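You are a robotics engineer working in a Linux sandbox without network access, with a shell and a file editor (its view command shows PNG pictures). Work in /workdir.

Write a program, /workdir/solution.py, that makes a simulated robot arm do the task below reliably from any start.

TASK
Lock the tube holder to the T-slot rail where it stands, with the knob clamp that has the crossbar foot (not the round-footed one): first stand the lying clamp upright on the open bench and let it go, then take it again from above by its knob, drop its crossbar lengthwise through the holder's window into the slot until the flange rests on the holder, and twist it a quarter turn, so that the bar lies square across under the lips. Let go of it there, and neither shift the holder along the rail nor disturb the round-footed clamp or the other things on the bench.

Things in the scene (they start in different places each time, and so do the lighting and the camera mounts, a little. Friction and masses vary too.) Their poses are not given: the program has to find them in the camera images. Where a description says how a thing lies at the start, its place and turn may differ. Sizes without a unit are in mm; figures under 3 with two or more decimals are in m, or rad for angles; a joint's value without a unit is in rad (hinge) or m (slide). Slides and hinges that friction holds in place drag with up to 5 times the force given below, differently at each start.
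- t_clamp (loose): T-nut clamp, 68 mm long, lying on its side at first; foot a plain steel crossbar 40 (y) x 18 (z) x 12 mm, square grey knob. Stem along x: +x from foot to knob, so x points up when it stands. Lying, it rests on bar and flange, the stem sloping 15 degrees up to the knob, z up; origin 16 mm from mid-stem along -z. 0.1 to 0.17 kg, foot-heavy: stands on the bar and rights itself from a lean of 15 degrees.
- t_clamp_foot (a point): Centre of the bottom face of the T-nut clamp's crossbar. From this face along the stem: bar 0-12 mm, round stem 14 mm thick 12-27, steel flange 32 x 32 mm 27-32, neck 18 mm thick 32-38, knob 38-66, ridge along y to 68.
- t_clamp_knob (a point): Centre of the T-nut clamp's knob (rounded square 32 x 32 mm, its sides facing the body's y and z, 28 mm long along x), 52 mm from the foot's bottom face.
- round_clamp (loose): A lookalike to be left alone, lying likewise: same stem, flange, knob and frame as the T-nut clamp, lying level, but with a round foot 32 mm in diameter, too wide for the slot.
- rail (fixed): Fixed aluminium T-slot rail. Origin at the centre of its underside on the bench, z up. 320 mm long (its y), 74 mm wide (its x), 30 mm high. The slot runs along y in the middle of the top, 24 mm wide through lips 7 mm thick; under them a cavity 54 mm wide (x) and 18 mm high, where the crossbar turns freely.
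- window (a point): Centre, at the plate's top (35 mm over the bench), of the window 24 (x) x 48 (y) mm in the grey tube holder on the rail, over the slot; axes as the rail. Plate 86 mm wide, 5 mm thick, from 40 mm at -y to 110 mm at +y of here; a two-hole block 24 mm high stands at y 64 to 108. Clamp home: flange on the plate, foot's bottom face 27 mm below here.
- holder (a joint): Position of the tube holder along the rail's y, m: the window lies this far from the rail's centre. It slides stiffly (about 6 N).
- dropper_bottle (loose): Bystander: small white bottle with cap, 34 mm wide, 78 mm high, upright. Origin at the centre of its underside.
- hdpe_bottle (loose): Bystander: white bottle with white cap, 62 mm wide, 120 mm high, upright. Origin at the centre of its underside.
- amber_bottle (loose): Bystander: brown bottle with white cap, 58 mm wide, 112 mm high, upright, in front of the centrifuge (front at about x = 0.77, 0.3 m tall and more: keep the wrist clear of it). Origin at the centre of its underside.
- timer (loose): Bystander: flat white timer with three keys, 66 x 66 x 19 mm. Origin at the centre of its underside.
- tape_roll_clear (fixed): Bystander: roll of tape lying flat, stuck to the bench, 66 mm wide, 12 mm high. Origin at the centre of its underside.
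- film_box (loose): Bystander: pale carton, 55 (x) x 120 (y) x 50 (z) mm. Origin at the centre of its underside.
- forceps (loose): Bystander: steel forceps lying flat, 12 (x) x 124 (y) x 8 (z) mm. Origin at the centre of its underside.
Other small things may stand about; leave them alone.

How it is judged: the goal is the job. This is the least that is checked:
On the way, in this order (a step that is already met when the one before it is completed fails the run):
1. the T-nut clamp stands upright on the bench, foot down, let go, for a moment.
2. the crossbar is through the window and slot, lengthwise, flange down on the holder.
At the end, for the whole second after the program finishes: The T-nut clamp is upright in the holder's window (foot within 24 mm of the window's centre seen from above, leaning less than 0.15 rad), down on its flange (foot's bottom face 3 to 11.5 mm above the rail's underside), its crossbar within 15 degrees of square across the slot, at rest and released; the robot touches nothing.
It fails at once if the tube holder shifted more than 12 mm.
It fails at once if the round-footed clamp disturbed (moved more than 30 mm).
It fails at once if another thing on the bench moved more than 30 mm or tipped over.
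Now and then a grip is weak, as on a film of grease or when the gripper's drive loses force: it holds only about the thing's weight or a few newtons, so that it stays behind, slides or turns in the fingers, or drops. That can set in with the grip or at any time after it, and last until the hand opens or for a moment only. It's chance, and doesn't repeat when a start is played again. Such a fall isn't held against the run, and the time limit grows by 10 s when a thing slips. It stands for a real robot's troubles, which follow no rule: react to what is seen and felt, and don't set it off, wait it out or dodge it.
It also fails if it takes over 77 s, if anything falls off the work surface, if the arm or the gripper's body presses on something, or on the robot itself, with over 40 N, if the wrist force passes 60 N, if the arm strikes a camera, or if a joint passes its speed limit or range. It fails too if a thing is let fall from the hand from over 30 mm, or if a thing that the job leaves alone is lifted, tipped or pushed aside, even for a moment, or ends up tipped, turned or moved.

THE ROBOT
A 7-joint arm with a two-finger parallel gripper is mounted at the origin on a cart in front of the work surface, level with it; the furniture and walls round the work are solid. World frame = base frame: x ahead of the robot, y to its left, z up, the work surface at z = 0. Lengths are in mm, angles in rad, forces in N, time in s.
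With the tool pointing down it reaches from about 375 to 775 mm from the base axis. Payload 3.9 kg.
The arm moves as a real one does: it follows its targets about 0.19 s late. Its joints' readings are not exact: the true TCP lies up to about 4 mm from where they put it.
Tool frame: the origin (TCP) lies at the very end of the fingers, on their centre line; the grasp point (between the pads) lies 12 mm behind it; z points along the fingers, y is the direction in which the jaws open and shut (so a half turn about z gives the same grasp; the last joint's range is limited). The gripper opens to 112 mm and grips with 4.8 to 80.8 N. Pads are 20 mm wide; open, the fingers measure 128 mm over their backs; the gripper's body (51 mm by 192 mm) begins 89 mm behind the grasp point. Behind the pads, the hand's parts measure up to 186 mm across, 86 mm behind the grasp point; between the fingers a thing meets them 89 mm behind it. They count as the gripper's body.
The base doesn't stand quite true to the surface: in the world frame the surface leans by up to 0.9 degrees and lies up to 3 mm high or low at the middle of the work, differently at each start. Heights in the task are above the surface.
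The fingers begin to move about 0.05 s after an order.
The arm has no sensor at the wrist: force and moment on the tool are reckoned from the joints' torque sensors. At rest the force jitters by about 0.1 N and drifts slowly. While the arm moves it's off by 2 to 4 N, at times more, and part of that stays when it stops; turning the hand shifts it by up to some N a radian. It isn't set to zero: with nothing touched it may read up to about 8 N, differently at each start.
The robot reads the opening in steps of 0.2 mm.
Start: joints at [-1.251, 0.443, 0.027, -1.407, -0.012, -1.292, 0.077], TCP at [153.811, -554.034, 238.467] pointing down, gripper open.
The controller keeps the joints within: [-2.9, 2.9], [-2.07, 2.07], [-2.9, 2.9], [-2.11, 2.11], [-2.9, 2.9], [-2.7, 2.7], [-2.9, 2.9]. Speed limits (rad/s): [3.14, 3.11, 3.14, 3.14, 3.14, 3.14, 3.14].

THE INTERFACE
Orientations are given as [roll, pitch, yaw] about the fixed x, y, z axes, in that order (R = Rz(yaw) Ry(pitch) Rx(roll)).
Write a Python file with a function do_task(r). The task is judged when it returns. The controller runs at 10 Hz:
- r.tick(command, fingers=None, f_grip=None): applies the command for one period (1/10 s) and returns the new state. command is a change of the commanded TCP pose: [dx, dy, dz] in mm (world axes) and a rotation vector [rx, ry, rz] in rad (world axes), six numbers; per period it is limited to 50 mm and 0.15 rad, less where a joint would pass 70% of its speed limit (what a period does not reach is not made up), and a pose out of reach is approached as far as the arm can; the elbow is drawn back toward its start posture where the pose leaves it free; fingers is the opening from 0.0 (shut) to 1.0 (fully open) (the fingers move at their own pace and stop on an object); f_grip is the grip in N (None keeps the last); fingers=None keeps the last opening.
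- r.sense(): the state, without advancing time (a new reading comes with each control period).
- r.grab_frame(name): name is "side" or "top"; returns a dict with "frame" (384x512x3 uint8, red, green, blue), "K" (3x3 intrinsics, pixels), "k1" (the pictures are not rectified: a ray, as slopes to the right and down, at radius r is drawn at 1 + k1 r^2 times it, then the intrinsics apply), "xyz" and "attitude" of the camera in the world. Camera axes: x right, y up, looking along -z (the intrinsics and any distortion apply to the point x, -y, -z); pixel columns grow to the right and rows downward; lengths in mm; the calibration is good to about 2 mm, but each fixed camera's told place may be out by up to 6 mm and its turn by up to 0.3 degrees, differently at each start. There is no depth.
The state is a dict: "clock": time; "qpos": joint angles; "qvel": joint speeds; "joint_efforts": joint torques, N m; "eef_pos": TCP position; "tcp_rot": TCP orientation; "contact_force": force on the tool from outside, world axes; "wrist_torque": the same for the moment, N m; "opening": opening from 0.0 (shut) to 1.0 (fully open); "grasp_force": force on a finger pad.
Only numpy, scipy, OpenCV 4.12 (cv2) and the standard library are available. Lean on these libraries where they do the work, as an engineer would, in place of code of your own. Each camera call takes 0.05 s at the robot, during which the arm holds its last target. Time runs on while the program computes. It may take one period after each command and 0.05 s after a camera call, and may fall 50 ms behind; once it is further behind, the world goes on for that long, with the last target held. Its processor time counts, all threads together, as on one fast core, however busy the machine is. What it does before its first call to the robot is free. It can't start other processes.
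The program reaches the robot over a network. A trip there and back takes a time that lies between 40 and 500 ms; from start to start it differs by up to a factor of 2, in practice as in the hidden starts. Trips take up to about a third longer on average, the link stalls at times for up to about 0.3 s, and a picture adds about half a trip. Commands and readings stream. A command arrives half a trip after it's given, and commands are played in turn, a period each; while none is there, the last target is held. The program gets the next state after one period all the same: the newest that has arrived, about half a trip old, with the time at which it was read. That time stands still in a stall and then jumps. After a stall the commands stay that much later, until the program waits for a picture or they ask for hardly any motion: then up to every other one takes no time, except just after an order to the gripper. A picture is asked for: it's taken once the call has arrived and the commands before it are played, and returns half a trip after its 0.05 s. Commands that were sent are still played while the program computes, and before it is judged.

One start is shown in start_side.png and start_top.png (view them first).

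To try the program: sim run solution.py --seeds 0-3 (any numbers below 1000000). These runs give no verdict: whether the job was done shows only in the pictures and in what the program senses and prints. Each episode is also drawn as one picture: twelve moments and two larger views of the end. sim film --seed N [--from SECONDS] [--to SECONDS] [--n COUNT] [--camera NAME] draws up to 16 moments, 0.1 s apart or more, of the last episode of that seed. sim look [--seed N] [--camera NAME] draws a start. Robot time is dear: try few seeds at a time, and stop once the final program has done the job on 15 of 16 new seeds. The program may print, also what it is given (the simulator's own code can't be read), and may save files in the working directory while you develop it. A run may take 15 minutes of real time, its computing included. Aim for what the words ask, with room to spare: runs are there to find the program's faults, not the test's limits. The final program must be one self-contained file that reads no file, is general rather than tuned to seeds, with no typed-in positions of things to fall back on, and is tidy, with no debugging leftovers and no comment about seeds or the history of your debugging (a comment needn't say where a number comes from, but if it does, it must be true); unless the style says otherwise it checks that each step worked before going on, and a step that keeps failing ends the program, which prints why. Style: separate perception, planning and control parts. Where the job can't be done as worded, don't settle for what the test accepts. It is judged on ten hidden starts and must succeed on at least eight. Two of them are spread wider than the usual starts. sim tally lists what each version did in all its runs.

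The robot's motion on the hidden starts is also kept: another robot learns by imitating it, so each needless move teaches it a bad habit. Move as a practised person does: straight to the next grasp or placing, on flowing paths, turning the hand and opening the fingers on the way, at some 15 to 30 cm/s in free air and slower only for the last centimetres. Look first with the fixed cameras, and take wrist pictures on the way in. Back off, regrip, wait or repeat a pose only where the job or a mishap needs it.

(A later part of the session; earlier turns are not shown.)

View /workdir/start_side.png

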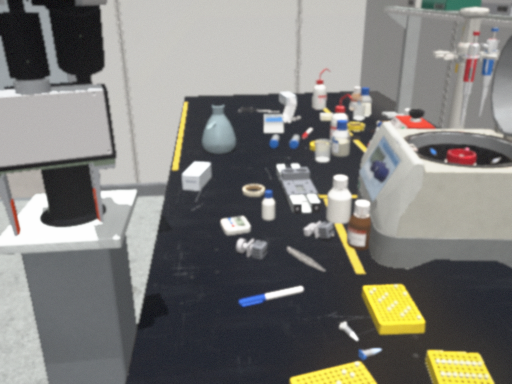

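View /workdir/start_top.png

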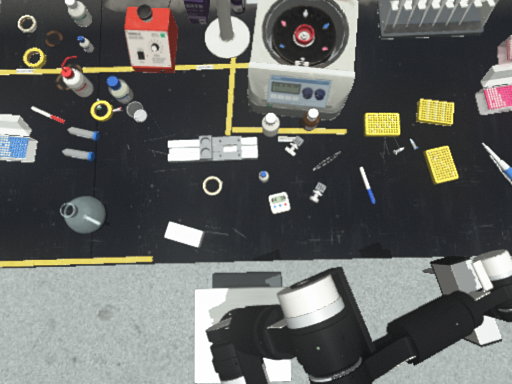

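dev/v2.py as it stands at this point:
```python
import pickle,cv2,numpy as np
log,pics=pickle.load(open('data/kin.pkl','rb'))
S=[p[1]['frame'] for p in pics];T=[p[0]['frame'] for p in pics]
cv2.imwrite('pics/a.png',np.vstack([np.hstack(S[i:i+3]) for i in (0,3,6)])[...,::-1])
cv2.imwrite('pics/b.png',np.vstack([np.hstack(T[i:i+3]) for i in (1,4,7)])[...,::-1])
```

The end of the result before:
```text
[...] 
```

```bash
cd /workdir; cat > dev/c.py <<'E'
import pickle,glob,os,cv2,numpy as np
from scipy.spatial.transform import Rotation as Ro
np.set_printoptions(suppress=True,linewidth=200,precision=2)
def scenes():
    return [pickle.load(open(f,'rb')) for f in sorted(glob.glob('/workdir/data/c*.pkl'),key=os.path.getmtime)]
def proj(f,P):
    R=Ro.from_euler('xyz',f['attitude']).as_matrix()
    c=(P-f['xyz'])@R*[1,-1,-1]; u=c[...,:2]/c[...,2:]
    u=u*(1+f['k1']*(u**2).sum(-1,keepdims=True))
    return u*f['K'][0,0]+f['K'][:2,2]
def ortho(f,z=0,x=(280,820),y=(-380,440),s=1.6):
    X,Y=np.meshgrid(np.arange(x[1],x[0],-s),np.arange(y[1],y[0],-s),indexing='ij')
    u=proj(f,np.stack([X,Y,X*0+z],-1)).astype('f4')
    return cv2.remap(f['frame'],u[...,0],u[...,1],cv2.INTER_CUBIC)
E
cat > dev/v3.py <<'E'
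from c import *
S=scenes()
T=[ortho(d['top'][0]) for d in S]
cv2.imwrite('pics/a.png',np.vstack([np.hstack(T[i:i+3]) for i in range(0,18,3)])[...,::-1])
T=[cv2.resize(d['side'][0]['frame'][130:290,160:400],None,fx=2.1,fy=2.1,interpolation=cv2.INTER_CUBIC) for d in S]
cv2.imwrite('pics/b.png',np.vstack([np.hstack(T[i:i+3]) for i in range(0,18,3)])[...,::-1])
E
python3 dev/v3.py
```

View /workdir/pics/a.png

View /workdir/pics/b.png

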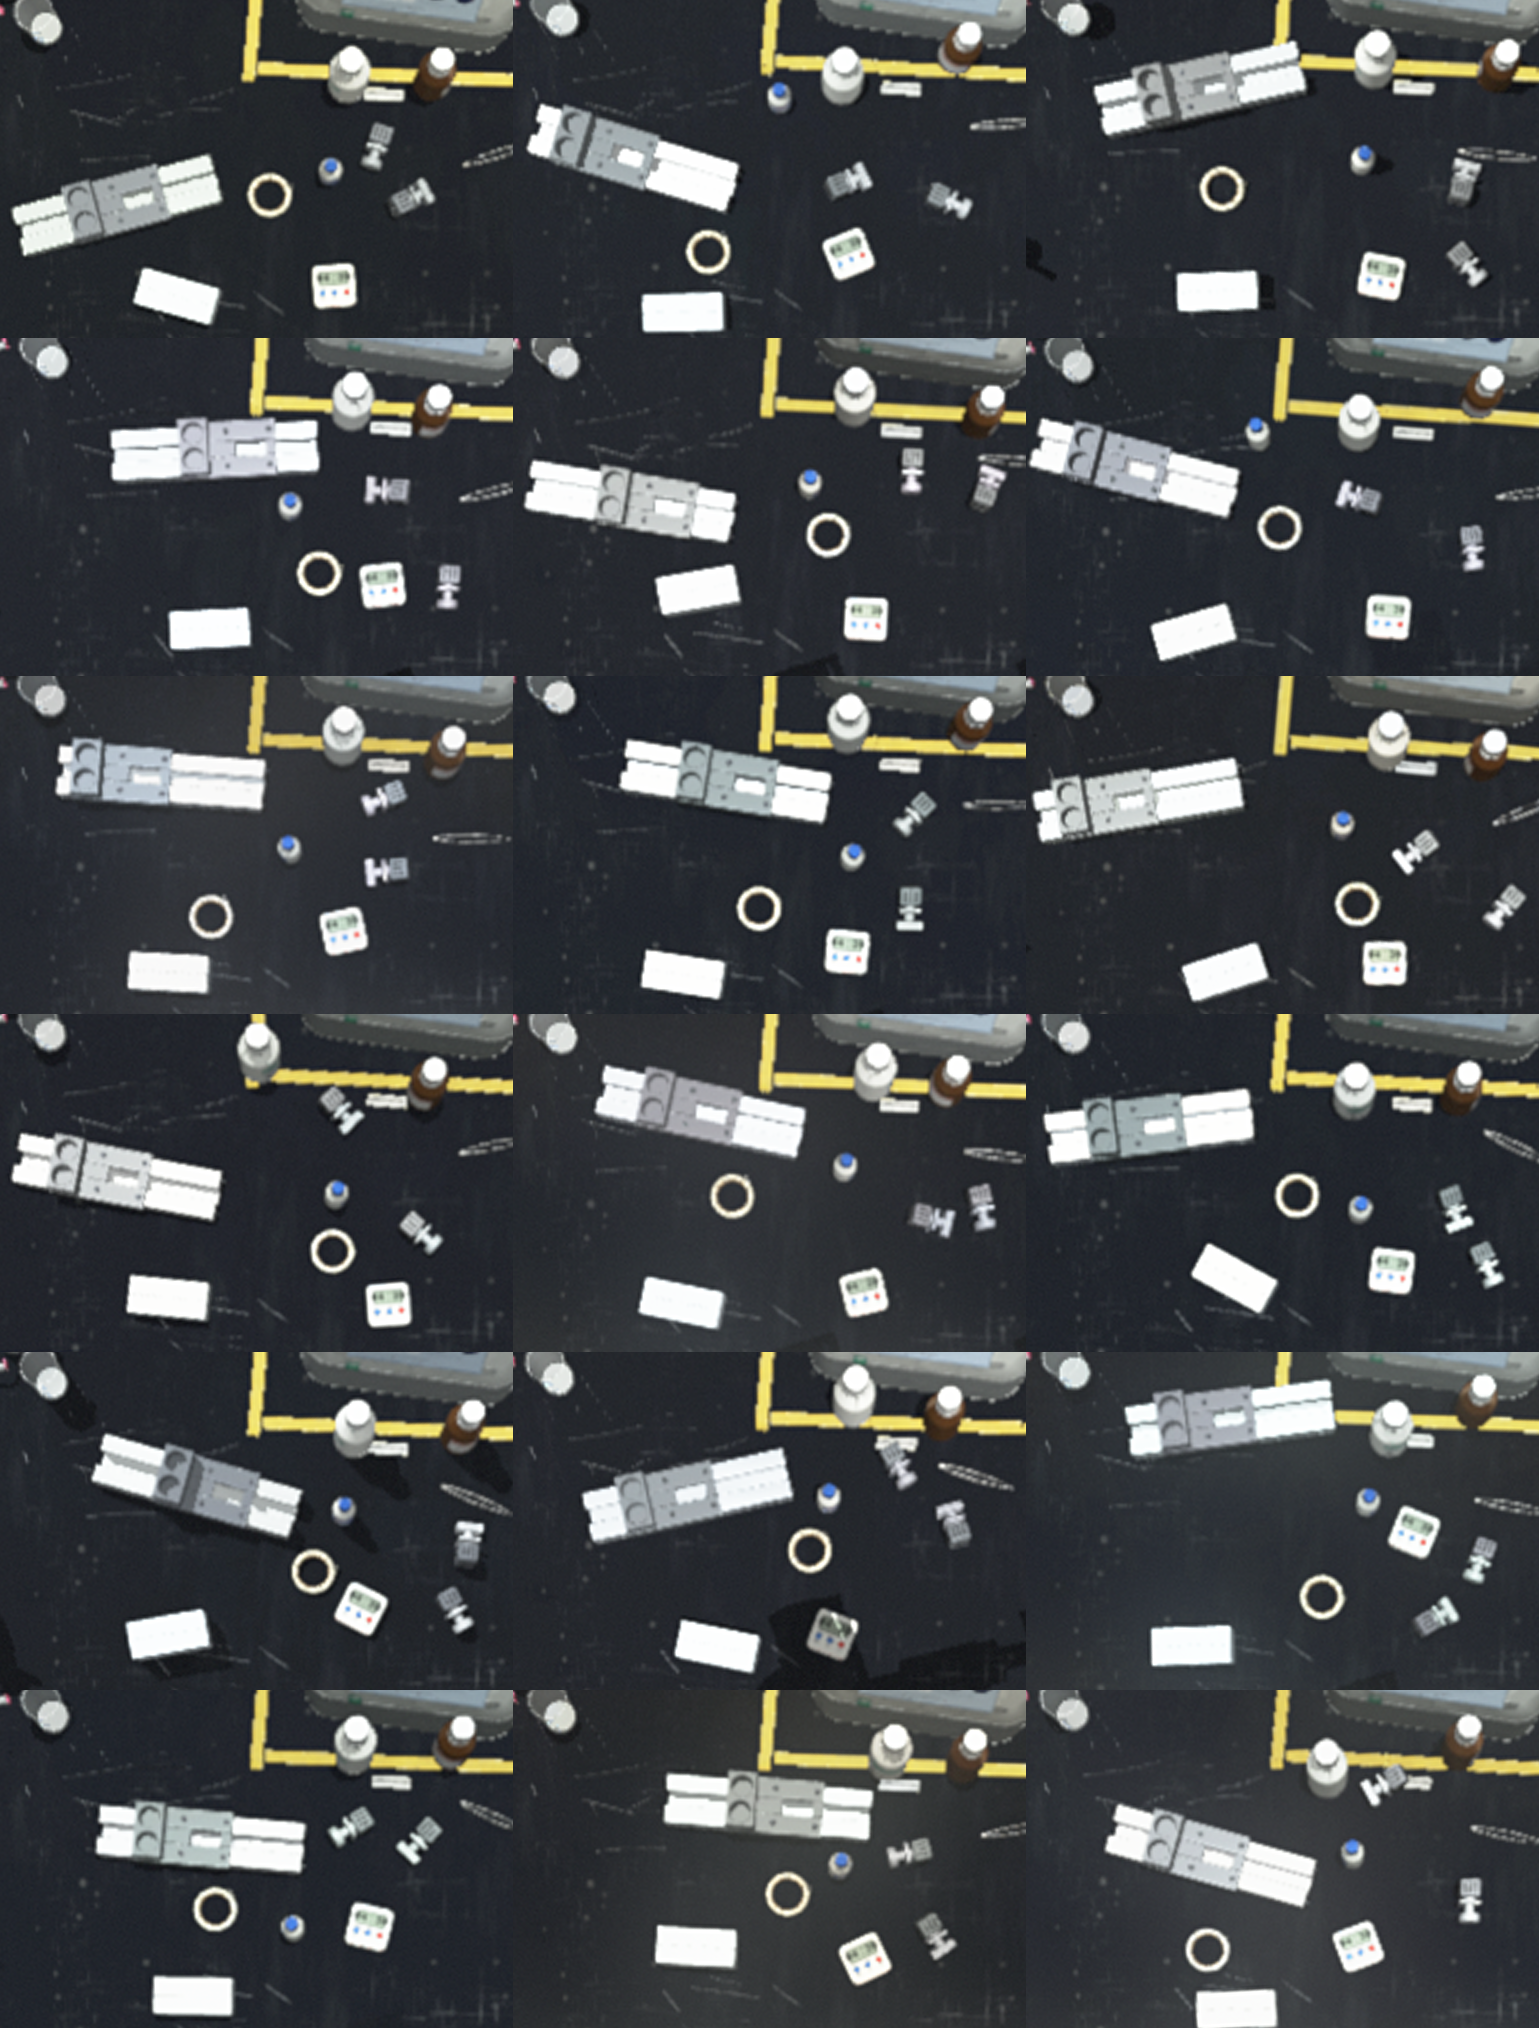

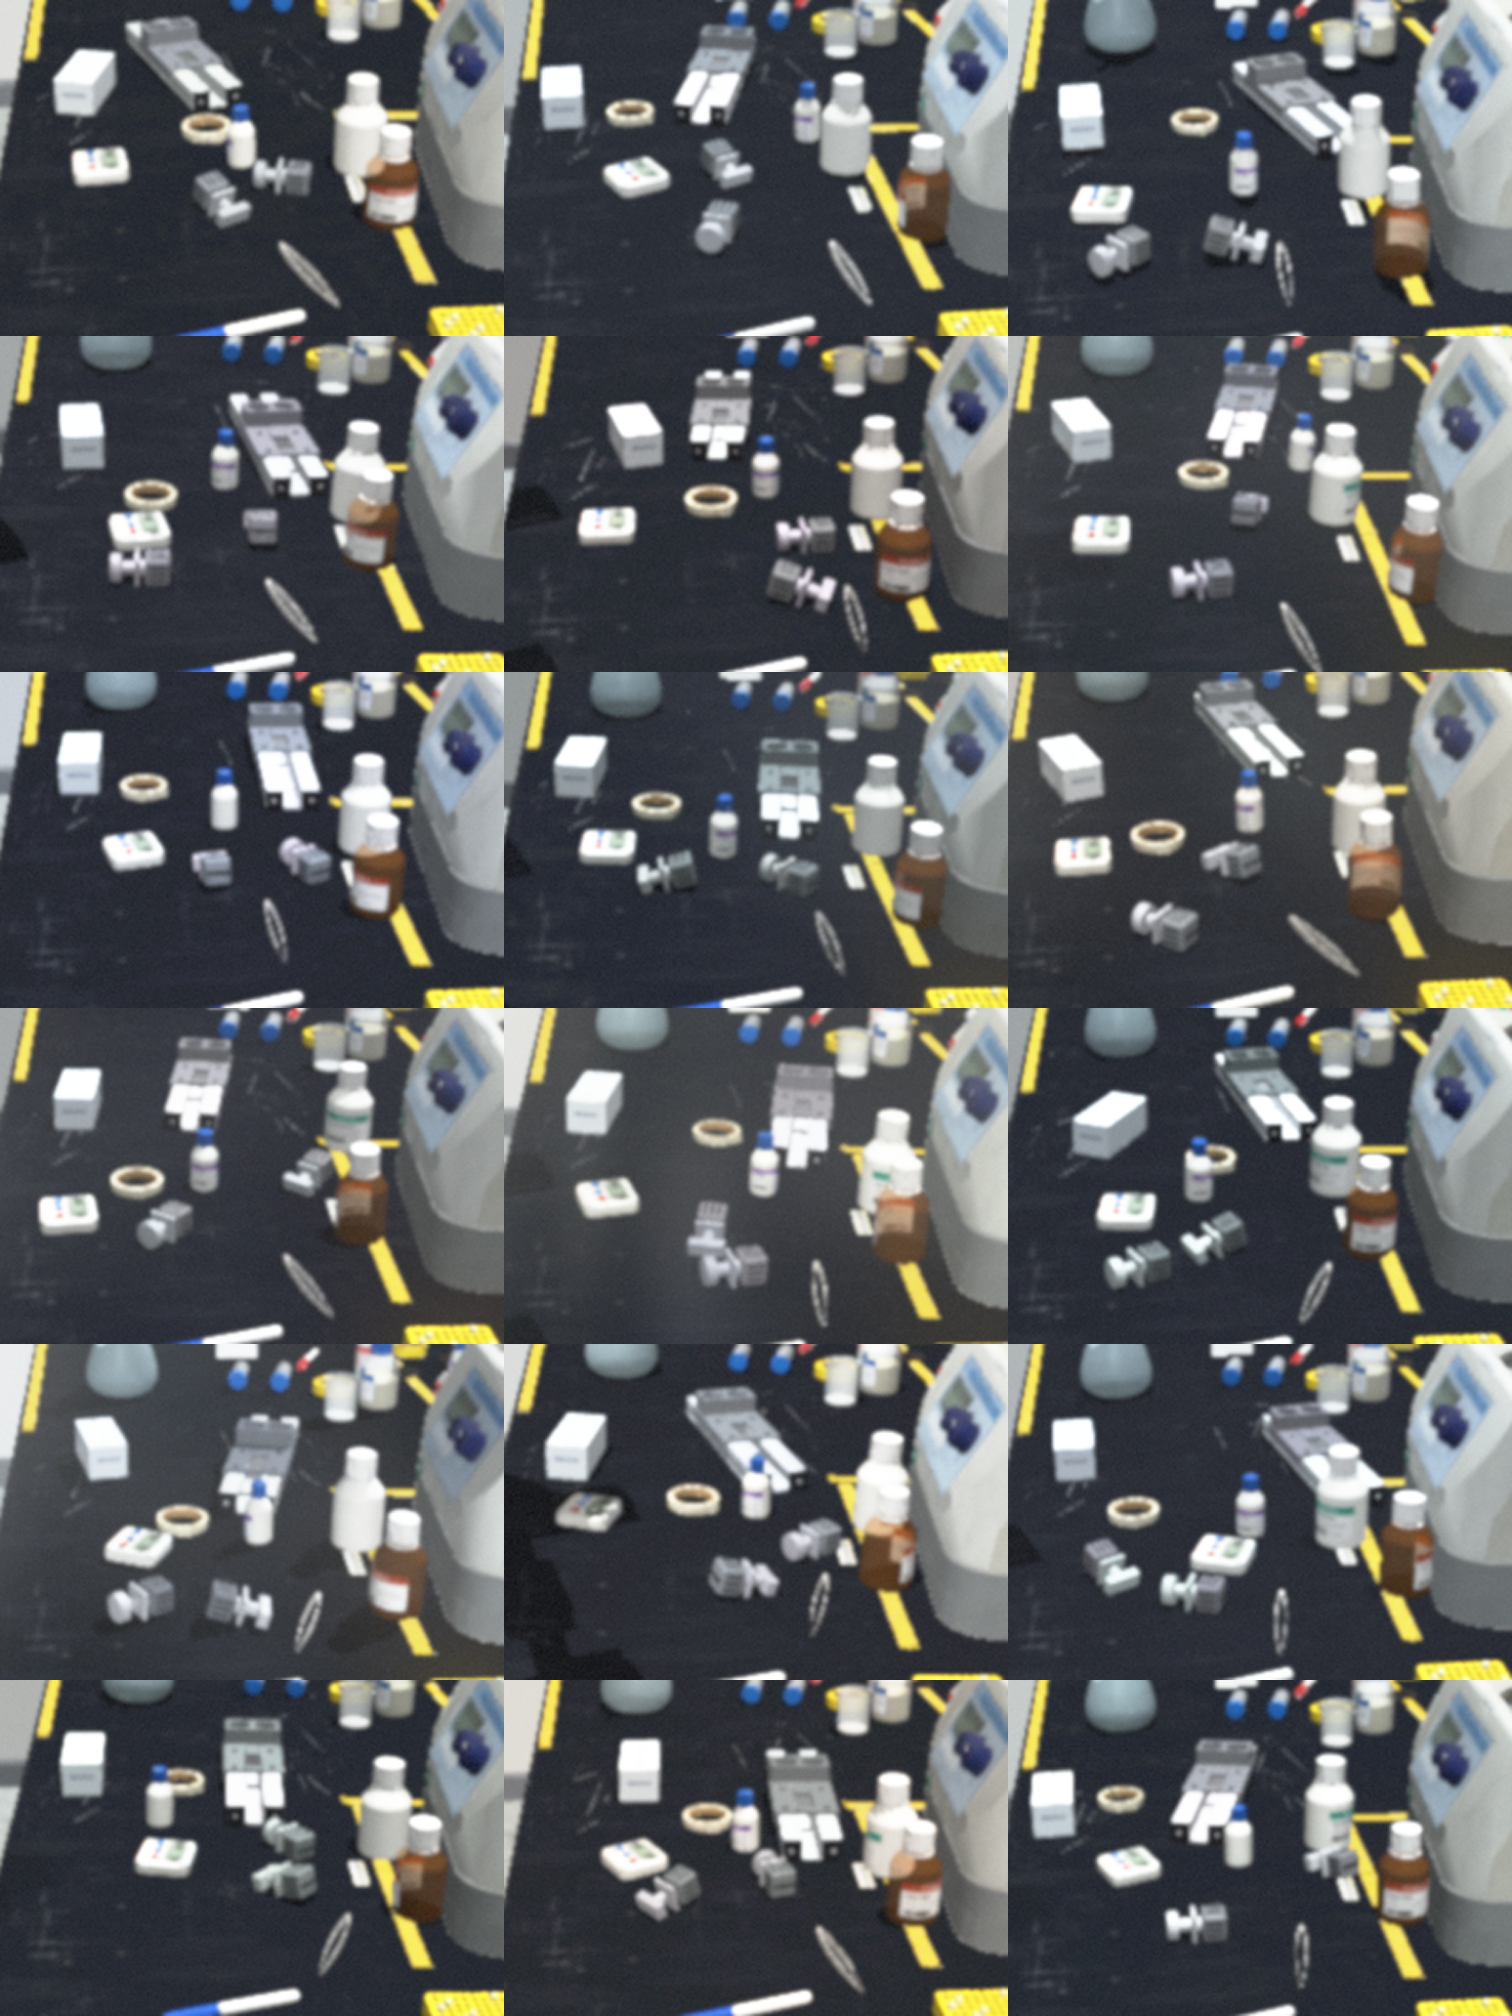

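```bash
cd /workdir; cat > dev/v4.py <<'E'
from c import *
log,pics=pickle.load(open('data/kin.pkl','rb'))
def view(i,cam,plane,off):
    f=pics[i][cam];s=pics[i][2];R=Ro.from_euler('xyz',s['tcp_rot']).as_matrix()
    Z,A=np.meshgrid(np.arange(-280,20,.4),np.arange(-120,120,.4) if plane=='x' else np.arange(-60,60,.4),indexing='ij')
    P=np.stack([A*0+off,A,Z] if plane=='x' else [A,A*0+off,Z],-1)@R.T+s['eef_pos']
    u=proj(f,P).astype('f4');im=cv2.remap(f['frame'],u[...,0],u[...,1],cv2.INTER_CUBIC)
    im=(255*(im/255.)**.7).astype('u1')
    for z in range(-280,20,20):
        cv2.line(im,(0,int((z+280)/.4)),(8,int((z+280)/.4)),(255,0,0));cv2.putText(im,str(z),(10,int((z+280)/.4)+4),0,.35,(255,0,0))
    for a in range(0,im.shape[1],50): cv2.line(im,(a,740),(a,750),(255,0,0))
    return im
cv2.imwrite('pics/a.png',np.vstack([np.hstack([view(0,1,'x',25.5),view(1,1,'x',0),view(2,1,'y',96)]),np.hstack([view(4,1,'x',10),view(3,1,'x',25.5),view(2,1,'y',24)])])[...,::-1])
S=scenes()
cv2.imwrite('pics/b.png',np.vstack([cv2.resize(S[i]['top'][0]['frame'][125:205,150:340],None,fx=8,fy=8,interpolation=0) for i in (3,12)])[...,::-1])
E
python3 dev/v4.py
```

View /workdir/pics/a.png

View /workdir/pics/b.png

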